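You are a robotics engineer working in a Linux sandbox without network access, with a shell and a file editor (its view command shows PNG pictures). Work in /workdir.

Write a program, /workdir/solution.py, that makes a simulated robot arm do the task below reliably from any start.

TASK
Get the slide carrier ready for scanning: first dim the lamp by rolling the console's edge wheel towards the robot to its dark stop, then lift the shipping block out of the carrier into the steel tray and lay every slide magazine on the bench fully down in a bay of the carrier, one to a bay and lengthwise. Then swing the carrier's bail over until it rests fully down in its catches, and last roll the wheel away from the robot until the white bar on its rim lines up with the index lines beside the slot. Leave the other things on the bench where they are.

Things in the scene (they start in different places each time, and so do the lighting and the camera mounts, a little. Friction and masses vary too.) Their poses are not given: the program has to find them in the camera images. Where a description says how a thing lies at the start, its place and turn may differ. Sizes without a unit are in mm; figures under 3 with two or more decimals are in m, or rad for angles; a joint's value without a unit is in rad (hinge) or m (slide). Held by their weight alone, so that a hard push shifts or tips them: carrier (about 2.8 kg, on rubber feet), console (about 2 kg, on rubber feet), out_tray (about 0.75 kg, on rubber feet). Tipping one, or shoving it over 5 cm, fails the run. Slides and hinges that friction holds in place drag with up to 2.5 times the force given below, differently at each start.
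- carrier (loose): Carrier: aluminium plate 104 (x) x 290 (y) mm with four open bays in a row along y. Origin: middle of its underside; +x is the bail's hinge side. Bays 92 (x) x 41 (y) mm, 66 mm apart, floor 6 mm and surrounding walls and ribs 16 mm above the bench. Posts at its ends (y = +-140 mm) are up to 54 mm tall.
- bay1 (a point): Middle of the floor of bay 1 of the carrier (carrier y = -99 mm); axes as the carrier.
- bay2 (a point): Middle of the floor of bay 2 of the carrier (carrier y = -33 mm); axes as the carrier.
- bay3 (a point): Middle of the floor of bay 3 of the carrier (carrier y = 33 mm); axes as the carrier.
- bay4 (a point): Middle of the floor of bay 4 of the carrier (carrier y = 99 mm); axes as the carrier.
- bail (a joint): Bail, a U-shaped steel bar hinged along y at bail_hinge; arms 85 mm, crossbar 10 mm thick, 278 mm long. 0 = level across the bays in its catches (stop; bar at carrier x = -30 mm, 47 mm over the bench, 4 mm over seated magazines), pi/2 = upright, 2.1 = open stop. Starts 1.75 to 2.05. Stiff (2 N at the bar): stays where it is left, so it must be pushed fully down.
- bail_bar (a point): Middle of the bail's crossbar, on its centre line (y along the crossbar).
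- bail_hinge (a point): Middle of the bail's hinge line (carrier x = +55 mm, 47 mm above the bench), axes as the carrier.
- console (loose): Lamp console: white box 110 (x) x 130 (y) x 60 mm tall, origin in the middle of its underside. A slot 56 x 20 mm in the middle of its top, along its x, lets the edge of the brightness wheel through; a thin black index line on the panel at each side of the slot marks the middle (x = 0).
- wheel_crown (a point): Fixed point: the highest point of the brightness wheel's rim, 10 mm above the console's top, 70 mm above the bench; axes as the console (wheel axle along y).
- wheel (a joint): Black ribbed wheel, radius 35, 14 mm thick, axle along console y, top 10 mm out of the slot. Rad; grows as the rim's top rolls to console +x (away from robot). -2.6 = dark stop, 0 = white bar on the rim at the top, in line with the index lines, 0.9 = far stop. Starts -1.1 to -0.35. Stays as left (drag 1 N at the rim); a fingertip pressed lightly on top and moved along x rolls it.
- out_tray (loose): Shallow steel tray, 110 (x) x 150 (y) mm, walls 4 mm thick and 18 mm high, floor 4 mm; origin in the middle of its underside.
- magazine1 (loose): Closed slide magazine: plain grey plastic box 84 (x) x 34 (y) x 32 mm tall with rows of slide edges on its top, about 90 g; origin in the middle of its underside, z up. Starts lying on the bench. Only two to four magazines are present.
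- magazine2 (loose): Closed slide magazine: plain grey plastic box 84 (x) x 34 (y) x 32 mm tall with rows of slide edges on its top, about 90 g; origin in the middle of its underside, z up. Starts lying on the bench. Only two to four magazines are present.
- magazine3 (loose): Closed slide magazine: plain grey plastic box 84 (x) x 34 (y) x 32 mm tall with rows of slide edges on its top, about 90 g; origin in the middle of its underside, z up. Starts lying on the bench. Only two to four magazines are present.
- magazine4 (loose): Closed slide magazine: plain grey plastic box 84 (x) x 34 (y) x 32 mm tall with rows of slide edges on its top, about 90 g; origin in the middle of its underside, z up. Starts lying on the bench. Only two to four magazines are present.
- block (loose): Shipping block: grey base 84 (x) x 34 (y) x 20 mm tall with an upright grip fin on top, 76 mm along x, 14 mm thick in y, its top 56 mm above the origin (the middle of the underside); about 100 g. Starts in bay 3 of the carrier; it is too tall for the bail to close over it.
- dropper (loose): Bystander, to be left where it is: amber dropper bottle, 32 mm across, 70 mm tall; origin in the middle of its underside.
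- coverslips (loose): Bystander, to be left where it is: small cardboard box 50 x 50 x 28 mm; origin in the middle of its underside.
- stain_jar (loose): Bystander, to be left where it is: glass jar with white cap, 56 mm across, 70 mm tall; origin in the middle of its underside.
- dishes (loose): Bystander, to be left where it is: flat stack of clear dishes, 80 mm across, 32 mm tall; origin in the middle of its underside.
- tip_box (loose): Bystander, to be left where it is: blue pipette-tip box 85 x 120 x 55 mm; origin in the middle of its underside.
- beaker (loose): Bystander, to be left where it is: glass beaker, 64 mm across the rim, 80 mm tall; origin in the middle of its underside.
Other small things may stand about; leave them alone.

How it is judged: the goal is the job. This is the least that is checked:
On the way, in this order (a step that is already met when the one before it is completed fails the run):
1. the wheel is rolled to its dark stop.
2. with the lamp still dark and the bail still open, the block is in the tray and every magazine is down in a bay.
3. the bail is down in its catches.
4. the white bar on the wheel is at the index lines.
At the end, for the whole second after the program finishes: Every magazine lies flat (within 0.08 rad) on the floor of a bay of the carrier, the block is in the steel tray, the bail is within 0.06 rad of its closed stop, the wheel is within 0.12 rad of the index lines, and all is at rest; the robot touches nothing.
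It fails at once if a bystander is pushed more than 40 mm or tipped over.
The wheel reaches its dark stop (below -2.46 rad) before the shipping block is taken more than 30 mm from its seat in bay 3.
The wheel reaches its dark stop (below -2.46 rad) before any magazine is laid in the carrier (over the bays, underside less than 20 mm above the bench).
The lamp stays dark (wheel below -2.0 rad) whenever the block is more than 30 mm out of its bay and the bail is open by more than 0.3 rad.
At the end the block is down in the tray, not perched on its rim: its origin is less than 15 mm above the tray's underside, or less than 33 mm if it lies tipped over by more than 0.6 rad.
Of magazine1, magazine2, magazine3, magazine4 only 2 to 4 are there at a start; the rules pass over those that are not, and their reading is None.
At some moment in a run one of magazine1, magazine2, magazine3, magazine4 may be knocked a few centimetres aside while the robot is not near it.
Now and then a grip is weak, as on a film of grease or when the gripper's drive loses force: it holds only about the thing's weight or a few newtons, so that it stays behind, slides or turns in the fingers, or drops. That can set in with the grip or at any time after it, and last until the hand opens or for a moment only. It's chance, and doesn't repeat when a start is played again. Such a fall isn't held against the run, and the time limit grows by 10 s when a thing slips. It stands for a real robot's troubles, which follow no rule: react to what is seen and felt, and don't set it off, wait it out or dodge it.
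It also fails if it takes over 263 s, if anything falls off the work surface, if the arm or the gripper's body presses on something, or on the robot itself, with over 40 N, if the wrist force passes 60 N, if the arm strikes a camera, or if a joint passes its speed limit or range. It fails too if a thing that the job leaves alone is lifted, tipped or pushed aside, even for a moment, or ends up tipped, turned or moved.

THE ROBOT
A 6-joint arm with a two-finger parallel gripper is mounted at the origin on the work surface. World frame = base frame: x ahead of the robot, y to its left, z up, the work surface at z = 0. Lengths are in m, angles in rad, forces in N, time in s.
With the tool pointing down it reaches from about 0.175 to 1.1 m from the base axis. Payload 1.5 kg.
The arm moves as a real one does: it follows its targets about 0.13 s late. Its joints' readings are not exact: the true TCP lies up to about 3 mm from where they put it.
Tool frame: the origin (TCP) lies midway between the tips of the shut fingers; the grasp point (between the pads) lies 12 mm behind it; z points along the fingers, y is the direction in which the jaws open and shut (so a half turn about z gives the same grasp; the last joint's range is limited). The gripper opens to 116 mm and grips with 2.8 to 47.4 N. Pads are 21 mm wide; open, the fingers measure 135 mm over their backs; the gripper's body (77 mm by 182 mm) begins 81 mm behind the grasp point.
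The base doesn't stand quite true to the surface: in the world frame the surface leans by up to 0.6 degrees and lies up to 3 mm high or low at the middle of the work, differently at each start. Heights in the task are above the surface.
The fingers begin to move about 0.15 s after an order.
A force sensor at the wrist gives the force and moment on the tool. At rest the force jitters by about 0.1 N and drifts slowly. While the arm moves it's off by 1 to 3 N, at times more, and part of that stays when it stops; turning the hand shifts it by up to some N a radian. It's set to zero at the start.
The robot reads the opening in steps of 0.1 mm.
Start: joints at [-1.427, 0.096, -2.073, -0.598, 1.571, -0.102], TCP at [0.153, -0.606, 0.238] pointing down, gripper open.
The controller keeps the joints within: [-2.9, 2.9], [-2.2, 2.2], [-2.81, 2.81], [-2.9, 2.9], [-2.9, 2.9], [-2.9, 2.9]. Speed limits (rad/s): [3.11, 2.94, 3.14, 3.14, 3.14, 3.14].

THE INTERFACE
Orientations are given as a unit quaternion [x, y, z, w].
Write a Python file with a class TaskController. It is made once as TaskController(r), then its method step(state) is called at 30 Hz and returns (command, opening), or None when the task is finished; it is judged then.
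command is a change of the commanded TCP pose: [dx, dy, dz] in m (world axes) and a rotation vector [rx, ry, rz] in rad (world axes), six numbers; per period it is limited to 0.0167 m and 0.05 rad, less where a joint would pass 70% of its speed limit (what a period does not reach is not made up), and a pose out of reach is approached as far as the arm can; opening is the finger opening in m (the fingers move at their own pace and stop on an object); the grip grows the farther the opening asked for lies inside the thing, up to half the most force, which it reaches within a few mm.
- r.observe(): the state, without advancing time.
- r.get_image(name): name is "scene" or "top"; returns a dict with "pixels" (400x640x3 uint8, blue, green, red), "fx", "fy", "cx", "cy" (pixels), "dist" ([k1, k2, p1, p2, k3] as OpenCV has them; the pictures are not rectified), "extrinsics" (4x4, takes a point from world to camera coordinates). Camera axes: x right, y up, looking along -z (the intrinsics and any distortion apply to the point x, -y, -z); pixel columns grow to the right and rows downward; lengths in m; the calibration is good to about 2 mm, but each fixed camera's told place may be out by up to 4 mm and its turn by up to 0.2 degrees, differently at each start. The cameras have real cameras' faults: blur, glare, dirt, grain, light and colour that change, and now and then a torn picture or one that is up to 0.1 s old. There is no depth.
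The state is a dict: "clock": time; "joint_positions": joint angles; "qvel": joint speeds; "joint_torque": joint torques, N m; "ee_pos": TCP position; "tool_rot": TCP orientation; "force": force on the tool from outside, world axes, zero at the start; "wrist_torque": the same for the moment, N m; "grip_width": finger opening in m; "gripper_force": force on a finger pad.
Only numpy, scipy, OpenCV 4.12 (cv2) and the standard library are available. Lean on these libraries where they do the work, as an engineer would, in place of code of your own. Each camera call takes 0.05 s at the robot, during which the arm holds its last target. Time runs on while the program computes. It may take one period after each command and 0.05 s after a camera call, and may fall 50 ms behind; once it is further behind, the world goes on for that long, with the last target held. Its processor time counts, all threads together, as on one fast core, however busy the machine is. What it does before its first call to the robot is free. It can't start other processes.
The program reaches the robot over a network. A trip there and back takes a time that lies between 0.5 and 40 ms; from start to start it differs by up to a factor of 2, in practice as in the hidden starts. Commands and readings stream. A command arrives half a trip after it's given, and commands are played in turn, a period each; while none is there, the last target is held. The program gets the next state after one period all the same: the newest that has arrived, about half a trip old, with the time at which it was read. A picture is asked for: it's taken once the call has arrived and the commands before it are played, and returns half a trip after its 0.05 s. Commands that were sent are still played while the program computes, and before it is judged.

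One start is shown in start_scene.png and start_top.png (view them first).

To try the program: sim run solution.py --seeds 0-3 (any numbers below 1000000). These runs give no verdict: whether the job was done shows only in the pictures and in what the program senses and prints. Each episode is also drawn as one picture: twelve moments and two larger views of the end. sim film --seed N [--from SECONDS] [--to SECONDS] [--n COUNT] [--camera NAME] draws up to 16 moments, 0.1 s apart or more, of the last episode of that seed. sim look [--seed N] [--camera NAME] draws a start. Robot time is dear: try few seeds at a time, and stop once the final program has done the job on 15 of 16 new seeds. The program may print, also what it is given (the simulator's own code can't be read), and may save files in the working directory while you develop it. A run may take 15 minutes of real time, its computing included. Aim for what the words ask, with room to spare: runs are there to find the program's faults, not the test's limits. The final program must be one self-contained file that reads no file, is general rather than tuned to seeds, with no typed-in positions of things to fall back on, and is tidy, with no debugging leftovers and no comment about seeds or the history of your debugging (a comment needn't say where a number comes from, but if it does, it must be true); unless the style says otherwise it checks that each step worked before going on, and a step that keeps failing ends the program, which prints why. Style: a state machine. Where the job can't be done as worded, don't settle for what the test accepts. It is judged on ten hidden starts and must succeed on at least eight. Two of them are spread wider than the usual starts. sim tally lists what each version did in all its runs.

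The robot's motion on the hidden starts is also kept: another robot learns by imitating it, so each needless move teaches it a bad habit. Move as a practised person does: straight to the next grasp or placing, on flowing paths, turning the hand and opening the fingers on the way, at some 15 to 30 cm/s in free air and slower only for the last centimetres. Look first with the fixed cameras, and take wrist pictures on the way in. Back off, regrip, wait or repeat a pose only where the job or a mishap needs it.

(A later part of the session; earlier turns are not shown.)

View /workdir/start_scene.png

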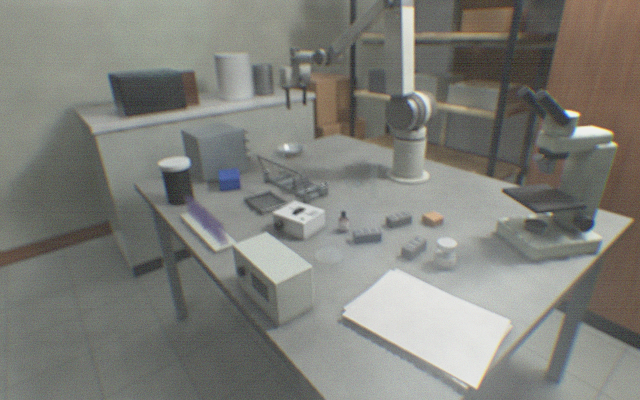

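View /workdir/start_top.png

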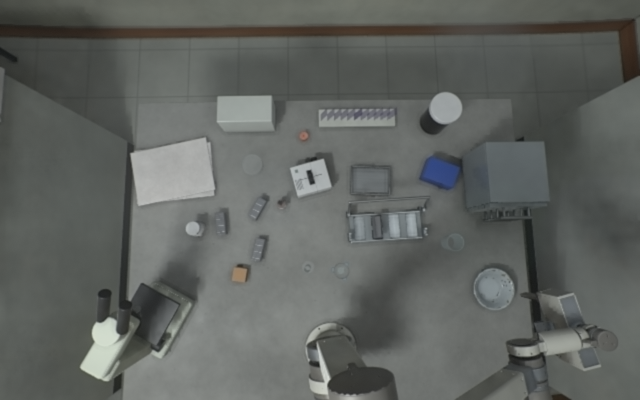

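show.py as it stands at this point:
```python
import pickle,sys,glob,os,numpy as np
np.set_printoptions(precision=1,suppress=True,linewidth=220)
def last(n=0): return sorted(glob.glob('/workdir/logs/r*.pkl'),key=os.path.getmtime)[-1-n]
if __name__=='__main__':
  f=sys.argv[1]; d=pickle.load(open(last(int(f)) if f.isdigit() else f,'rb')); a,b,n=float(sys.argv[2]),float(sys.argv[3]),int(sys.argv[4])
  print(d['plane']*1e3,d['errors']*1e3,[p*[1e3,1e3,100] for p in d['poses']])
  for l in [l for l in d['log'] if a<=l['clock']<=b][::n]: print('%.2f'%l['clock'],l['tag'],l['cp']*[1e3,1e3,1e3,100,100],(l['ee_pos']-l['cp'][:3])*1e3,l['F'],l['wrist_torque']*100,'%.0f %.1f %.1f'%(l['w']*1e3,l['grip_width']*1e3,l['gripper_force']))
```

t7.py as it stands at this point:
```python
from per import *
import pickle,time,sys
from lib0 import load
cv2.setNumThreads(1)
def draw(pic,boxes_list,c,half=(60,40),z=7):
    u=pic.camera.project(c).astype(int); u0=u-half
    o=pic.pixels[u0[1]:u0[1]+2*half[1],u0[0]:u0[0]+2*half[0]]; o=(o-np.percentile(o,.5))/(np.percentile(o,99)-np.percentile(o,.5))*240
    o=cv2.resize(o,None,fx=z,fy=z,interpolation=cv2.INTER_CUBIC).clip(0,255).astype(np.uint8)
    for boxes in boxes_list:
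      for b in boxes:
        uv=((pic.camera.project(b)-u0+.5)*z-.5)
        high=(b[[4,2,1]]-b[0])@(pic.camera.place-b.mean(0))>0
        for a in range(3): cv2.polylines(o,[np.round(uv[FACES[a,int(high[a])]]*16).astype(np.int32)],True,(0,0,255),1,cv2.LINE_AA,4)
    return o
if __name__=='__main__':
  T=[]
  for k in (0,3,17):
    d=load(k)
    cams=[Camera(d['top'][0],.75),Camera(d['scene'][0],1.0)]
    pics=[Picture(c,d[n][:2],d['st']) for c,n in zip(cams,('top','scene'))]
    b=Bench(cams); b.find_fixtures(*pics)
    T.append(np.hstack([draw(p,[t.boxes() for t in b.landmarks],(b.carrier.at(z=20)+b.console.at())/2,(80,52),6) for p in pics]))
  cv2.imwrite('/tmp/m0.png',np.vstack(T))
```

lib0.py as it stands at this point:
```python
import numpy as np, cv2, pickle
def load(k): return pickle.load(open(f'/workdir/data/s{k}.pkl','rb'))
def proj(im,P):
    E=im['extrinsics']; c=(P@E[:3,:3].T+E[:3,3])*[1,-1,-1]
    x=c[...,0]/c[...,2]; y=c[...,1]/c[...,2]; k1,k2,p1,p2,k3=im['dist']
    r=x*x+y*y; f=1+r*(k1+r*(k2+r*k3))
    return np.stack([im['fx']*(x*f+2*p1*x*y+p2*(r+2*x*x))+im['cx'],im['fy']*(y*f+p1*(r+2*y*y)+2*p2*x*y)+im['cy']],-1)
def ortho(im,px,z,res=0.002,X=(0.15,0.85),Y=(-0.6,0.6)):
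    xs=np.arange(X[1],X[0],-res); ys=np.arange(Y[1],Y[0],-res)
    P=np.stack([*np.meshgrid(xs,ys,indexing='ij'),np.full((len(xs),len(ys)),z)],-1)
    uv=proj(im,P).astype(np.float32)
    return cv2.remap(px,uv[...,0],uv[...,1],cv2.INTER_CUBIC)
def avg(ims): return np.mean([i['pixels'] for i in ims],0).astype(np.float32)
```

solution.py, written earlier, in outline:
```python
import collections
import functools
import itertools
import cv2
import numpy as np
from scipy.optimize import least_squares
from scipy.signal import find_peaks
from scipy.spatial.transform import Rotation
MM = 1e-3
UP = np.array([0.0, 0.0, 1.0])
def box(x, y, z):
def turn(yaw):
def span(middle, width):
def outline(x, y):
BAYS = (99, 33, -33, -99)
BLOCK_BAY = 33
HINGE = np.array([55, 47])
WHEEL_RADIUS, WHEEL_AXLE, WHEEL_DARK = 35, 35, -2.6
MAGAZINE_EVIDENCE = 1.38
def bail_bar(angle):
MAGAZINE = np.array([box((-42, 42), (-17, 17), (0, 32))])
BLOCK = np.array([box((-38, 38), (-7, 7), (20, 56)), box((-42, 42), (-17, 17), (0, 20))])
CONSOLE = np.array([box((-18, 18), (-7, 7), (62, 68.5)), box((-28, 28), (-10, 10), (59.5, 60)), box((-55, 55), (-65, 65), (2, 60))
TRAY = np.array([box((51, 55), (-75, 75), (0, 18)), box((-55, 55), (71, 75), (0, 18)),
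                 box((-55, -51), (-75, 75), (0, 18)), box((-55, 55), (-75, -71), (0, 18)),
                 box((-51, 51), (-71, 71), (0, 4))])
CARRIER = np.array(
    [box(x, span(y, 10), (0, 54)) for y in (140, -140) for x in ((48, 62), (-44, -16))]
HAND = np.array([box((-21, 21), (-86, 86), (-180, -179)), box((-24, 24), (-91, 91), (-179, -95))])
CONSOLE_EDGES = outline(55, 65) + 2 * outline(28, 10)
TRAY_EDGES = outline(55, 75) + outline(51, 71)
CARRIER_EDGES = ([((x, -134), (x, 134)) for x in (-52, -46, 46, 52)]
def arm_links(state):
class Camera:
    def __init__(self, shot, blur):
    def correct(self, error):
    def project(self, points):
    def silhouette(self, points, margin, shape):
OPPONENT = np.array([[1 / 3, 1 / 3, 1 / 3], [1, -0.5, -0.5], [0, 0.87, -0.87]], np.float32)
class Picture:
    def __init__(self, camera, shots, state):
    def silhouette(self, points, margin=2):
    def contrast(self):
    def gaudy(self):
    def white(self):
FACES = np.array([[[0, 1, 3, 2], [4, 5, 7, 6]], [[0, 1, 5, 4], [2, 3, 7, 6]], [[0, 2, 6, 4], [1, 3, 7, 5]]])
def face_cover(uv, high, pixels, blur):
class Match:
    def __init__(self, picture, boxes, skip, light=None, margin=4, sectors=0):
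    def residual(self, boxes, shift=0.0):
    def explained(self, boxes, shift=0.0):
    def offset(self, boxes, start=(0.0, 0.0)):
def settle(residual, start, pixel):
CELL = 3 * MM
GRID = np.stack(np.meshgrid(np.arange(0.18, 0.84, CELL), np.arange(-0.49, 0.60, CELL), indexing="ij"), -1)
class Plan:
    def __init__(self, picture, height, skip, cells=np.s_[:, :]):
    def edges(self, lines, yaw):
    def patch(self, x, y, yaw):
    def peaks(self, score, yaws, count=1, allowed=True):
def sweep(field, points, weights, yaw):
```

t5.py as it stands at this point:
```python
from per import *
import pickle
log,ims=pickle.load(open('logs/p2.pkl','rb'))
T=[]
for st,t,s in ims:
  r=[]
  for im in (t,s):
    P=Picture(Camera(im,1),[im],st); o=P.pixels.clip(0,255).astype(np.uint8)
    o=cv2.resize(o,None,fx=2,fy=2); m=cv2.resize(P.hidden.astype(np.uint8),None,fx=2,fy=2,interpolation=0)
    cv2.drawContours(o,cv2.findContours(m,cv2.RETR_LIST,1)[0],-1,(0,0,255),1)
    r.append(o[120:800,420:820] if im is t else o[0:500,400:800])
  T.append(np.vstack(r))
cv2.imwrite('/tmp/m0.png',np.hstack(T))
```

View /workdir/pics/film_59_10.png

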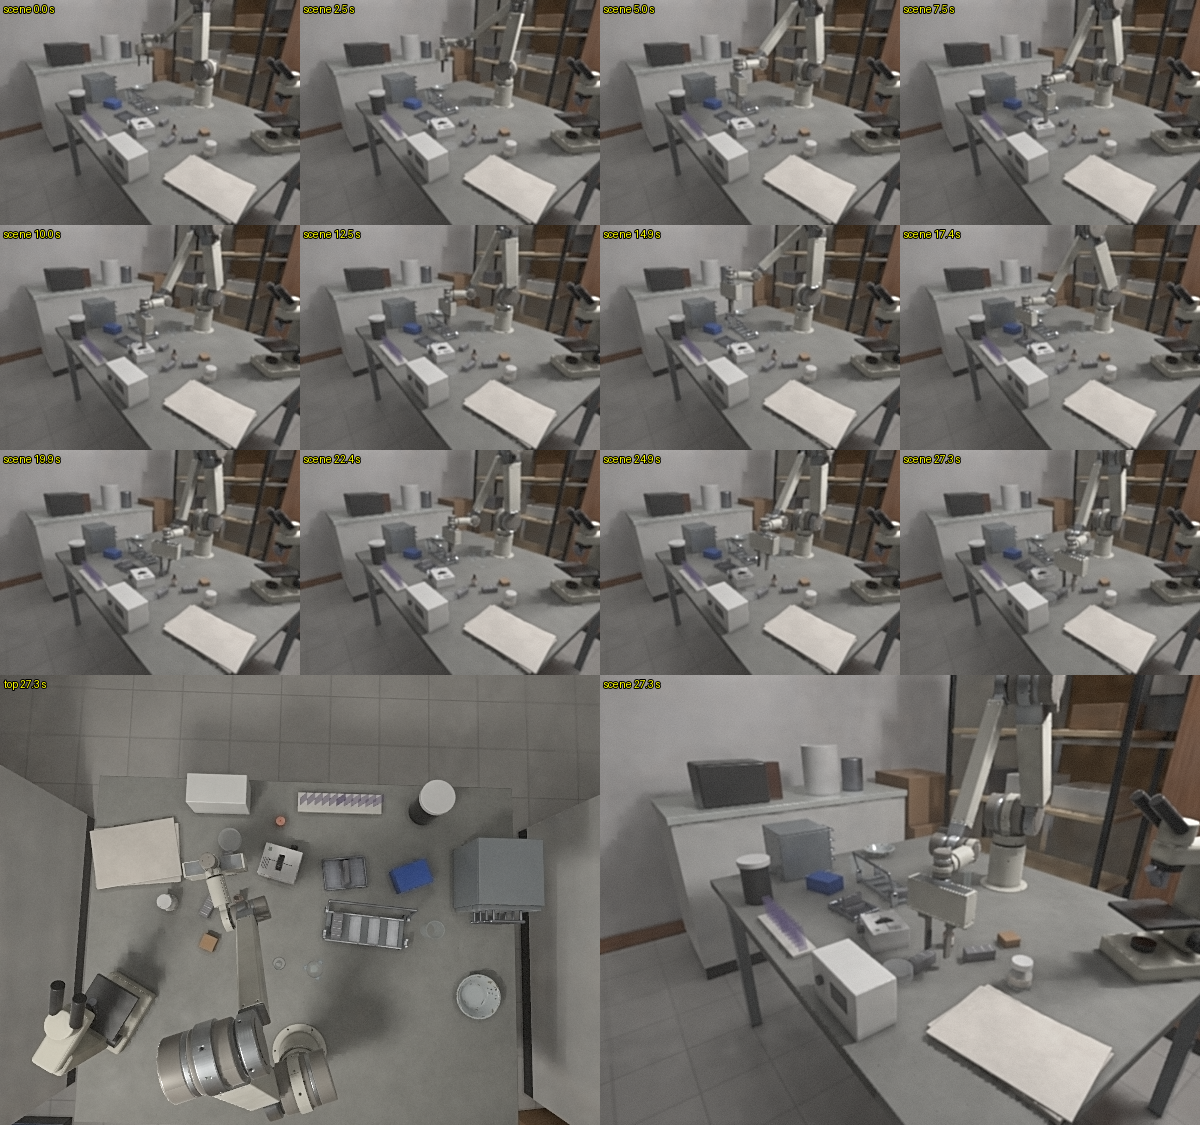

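```bash
cd /workdir; cat > view.py <<'E'
from solution import *
from show import last
import pickle,sys
from t7 import draw
def sets(d):
    out=[];cur={}
    for n,x in d['pics'][1:]:
        if n=='state': out.append((cur,x)); cur={}
        else: cur.setdefault(n,[]).append(x)
    return out
def pictures(d,correct=True):
    S=sets(d); cams=[Camera(S[0][0]['top'][0],.75),Camera(S[0][0]['scene'][0],1.)]
    if correct:
        for c,e in zip(cams,d['errors']): c.correct(e)
    return cams,[([Picture(c,im[n],st) for c,n in zip(cams,('top','scene')) if n in im],st) for im,st in S]
def getlog(f): return pickle.load(open(last(int(f)) if f.isdigit() else f,'rb'))
if __name__=='__main__':
    d=getlog(sys.argv[1]); cams,P=pictures(d); T=[]
    for i in map(int,sys.argv[2:]):
        pics,st=P[i]
        r=[draw(p,[p.hand],st['ee_pos']+[0,0,.08],(55,50),5) for p in pics]
        cv2.putText(r[0],'%d %.1f'%(i,st['clock']),(3,15),0,.5,(0,255,255),1); T.append(np.vstack(r))
    cv2.imwrite('/tmp/m0.png',np.hstack(T))
E
python3 view.py 0 1 2 4 5
```

View /tmp/m0.png

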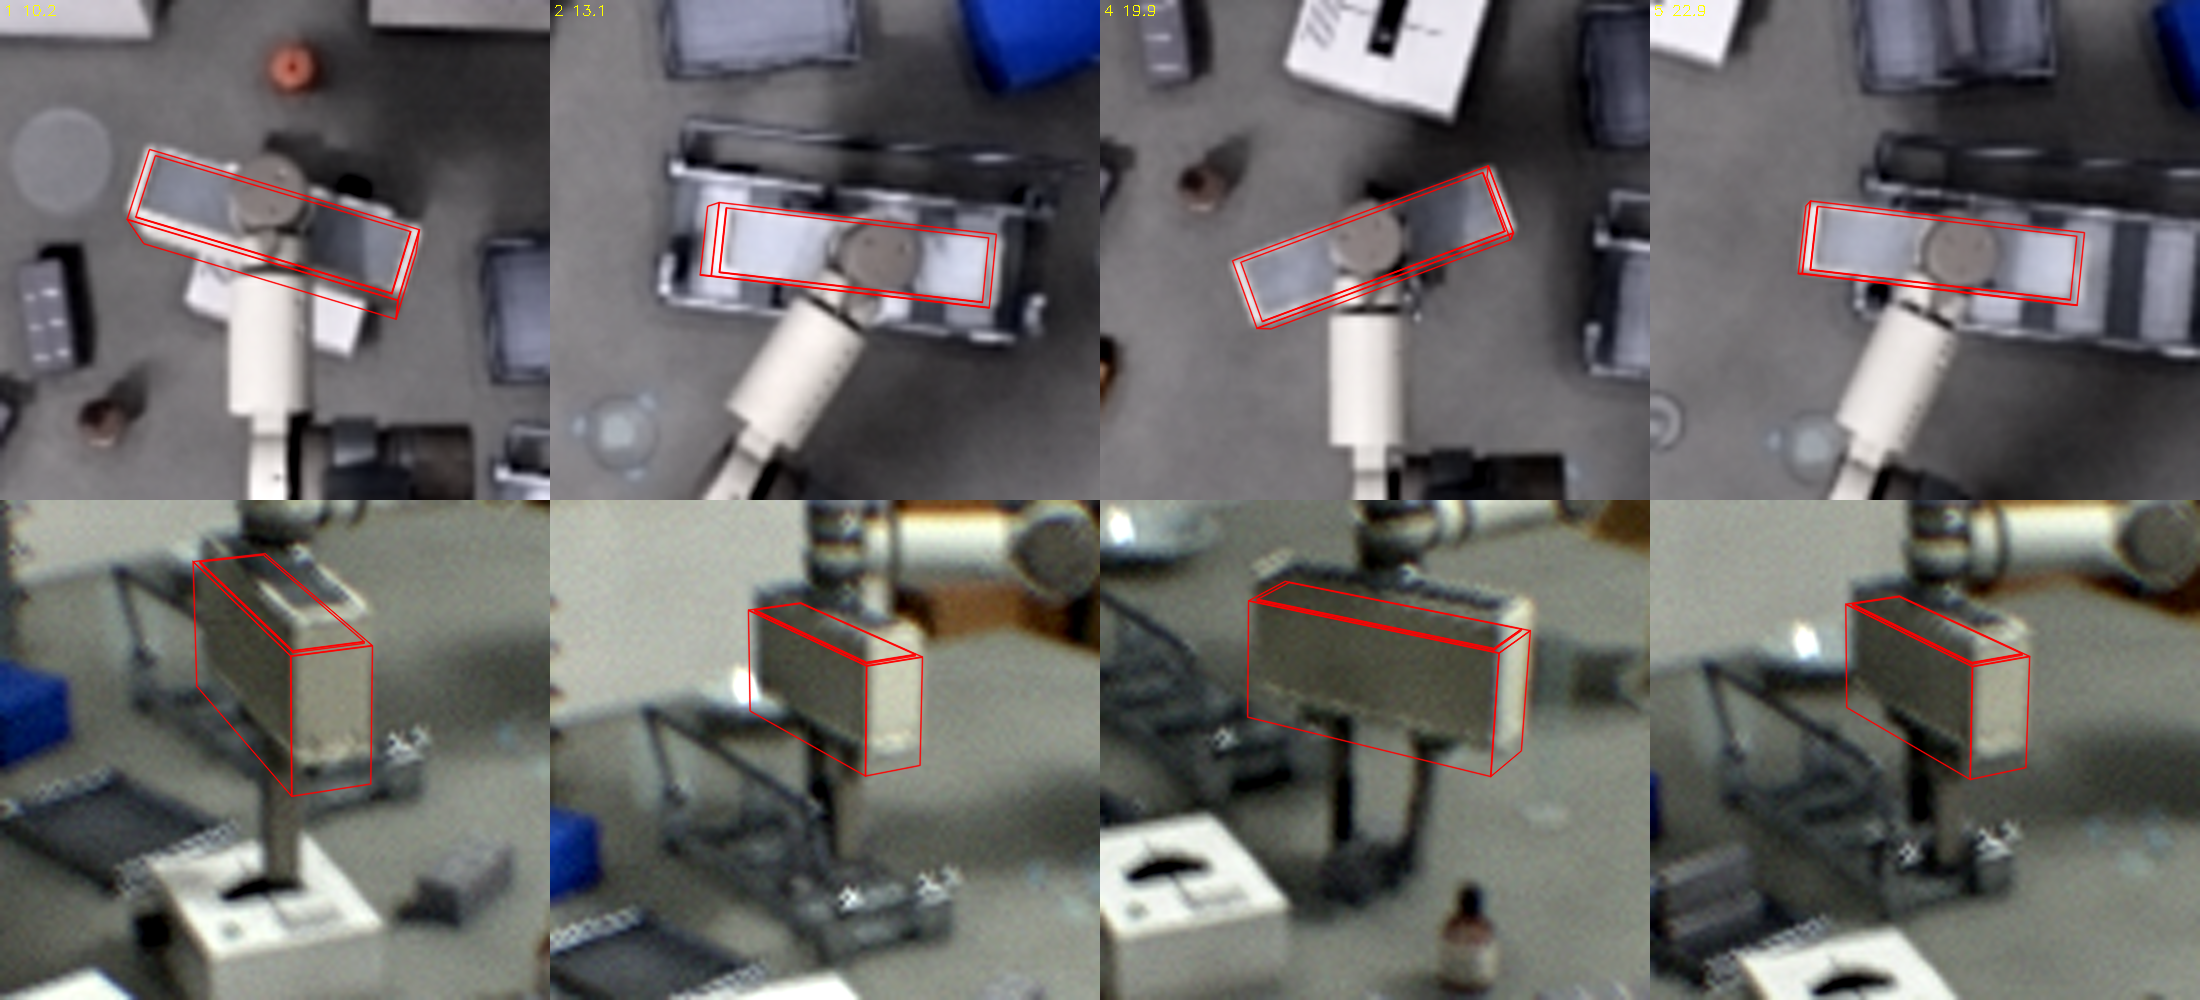

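```bash
cd /workdir; export OMP_NUM_THREADS=1 OPENBLAS_NUM_THREADS=1; cat > hand.py <<'E'
from view import *
import solution
from lib0 import load
from scipy.optimize import minimize
np.set_printoptions(precision=2,suppress=True,linewidth=220)
def model(v): return np.array([box((-v[4],v[4]),(-v[5],v[5]),(-v[3]-.5,-v[3])),box((-v[0],v[0]),(-v[1],v[1]),(-v[3],-v[2]))])
v=np.array([23,88,113,197,20,83.])
items=[]
for k in range(0,56,1):
    d=load(k)
    for n,b in(('top',.75),('scene',1.)): items.append(('start',n,Picture(Camera(d[n][0],b),d[n][:2],d['st']),d['st']))
for f in('p2','p3'):
  for st,t,s in pickle.load(open(f'logs/{f}.pkl','rb'))[1]:
    for n,im,b in(('top',t,.75),('scene',s,1.)): items.append((f,n,Picture(Camera(im,b),[im],st),st))
for pics,st in pictures(getlog('0'),False)[1][1:]:
    for n,p in zip(('top','scene'),pics): items.append(('r',n,p,st))
def W(v,st): return model(v)@Rotation.from_quat(st['tool_rot']).as_matrix().T+st['ee_pos']
sh=[np.zeros(2) for _ in items]
for it in range(3):
    ms=[Match(p,W(v,st),p.arm,margin=4,sectors=16) for _,_,p,st in items]
    sh=[m.offset(W(v,i[3]),s)[0] for m,i,s in zip(ms,items,sh)]
    use=[j for j,i in enumerate(items) if i[0]!='start' or j%8<2]
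    r=least_squares(lambda x:np.concatenate([ms[j].residual(W(x,items[j][3]),sh[j]) for j in use]),v,diff_step=2e-3,loss='soft_l1',f_scale=.04,max_nfev=6); v=r.x
    out={n:np.array([s for s,i in zip(sh,items) if i[:2]==('start',n)]) for n in('top','scene')}
    print(v,{n:(np.median(o,0),o.std(0)) for n,o in out.items()})
for s,i in zip(sh,items):
    if i[0]!='start': print(i[:2],i[3]['ee_pos'],s)
T=[]
for j in (112,113,114,115,120,121,128,129):
    p=items[j][2]; p.camera.middle=p.camera.middle+sh[j]; T.append(draw(p,[W(v,items[j][3])],items[j][3]['ee_pos']+[0,0,.16],(38,32),7))
cv2.imwrite('/tmp/m0.png',np.vstack([np.hstack(T[::2]),np.hstack(T[1::2])]))
E
python3 hand.py
```

View /tmp/m0.png

```text
[ 22.32  88.52 111.49 197.53  20.15  82.75] {'top': (array([-0.18, -0.17]), array([1.31, 1.1 ])), 'scene': (array([0.14, 0.69]), array([0.74, 0.74]))}
[ 22.03  89.15 110.86 198.01  20.5   83.56] {'top': (array([-0.32,  0.06]), array([1.29, 1.11])), 'scene': (array([0.22, 0.67]), array([0.72, 0.82]))}
[ 21.87  89.88 110.66 198.35  20.67  84.16] {'top': (array([-0.36,  0.42]), array([1.27, 1.09])), 'scene': (array([0.24, 0.61]), array([0.71, 0.93]))}
('p2', 'top') [0.65 0.03 0.16] [ 0.88 -0.5 ]
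('p2', 'scene') [0.65 0.03 0.16] [ 0.1 -0.9]
('p2', 'top') [ 0.62 -0.1   0.18] [0.2  0.19]
('p2', 'scene') [ 0.62 -0.1   0.18] [-0.02 -0.5 ]
('p2', 'top') [ 0.5  -0.25  0.17] [ 0.74 -0.12]
('p2', 'scene') [ 0.5  -0.25  0.17] [-0.05 -0.86]
('p2', 'top') [0.5  0.25 0.12] [0.98 0.52]
('p2', 'scene') [0.5  0.25 0.12] [-0.08 -0.57]
('p2', 'top') [0.65 0.2  0.14] [ 0.49 -0.37]
('p2', 'scene') [0.65 0.2  0.14] [ 0.01 -0.95]
('p3', 'top') [0.65 0.08 0.08] [ 0.01 -0.15]
('p3', 'scene') [0.65 0.08 0.08] [ 0.49 -0.45]
('p3', 'top') [ 0.59 -0.06  0.2 ] [-9.33 -0.38]
('p3', 'scene') [ 0.59 -0.06  0.2 ] [ 0.79 -0.26]
('r', 'top') [0.63 0.09 0.07] [ 0.13 -0.24]
('r', 'scene') [0.63 0.09 0.07] [ 0.75 -0.2 ]
('r', 'top') [ 0.42 -0.18  0.04] [0.45 0.48]
('r', 'scene') [ 0.42 -0.18  0.04] [ 0.61 -0.17]
('r', 'top') [ 0.61 -0.14  0.04] [0.57 0.33]
('r', 'scene') [ 0.61 -0.14  0.04] [ 0.45 -0.37]
('r', 'top') [0.46 0.08 0.01] [0.33 0.35]
('r', 'scene') [0.46 0.08 0.01] [ 0.9  -0.19]
('r', 'top') [ 0.43 -0.12  0.03] [0.26 0.41]
('r', 'scene') [ 0.43 -0.12  0.03] [0.57 0.02]
```

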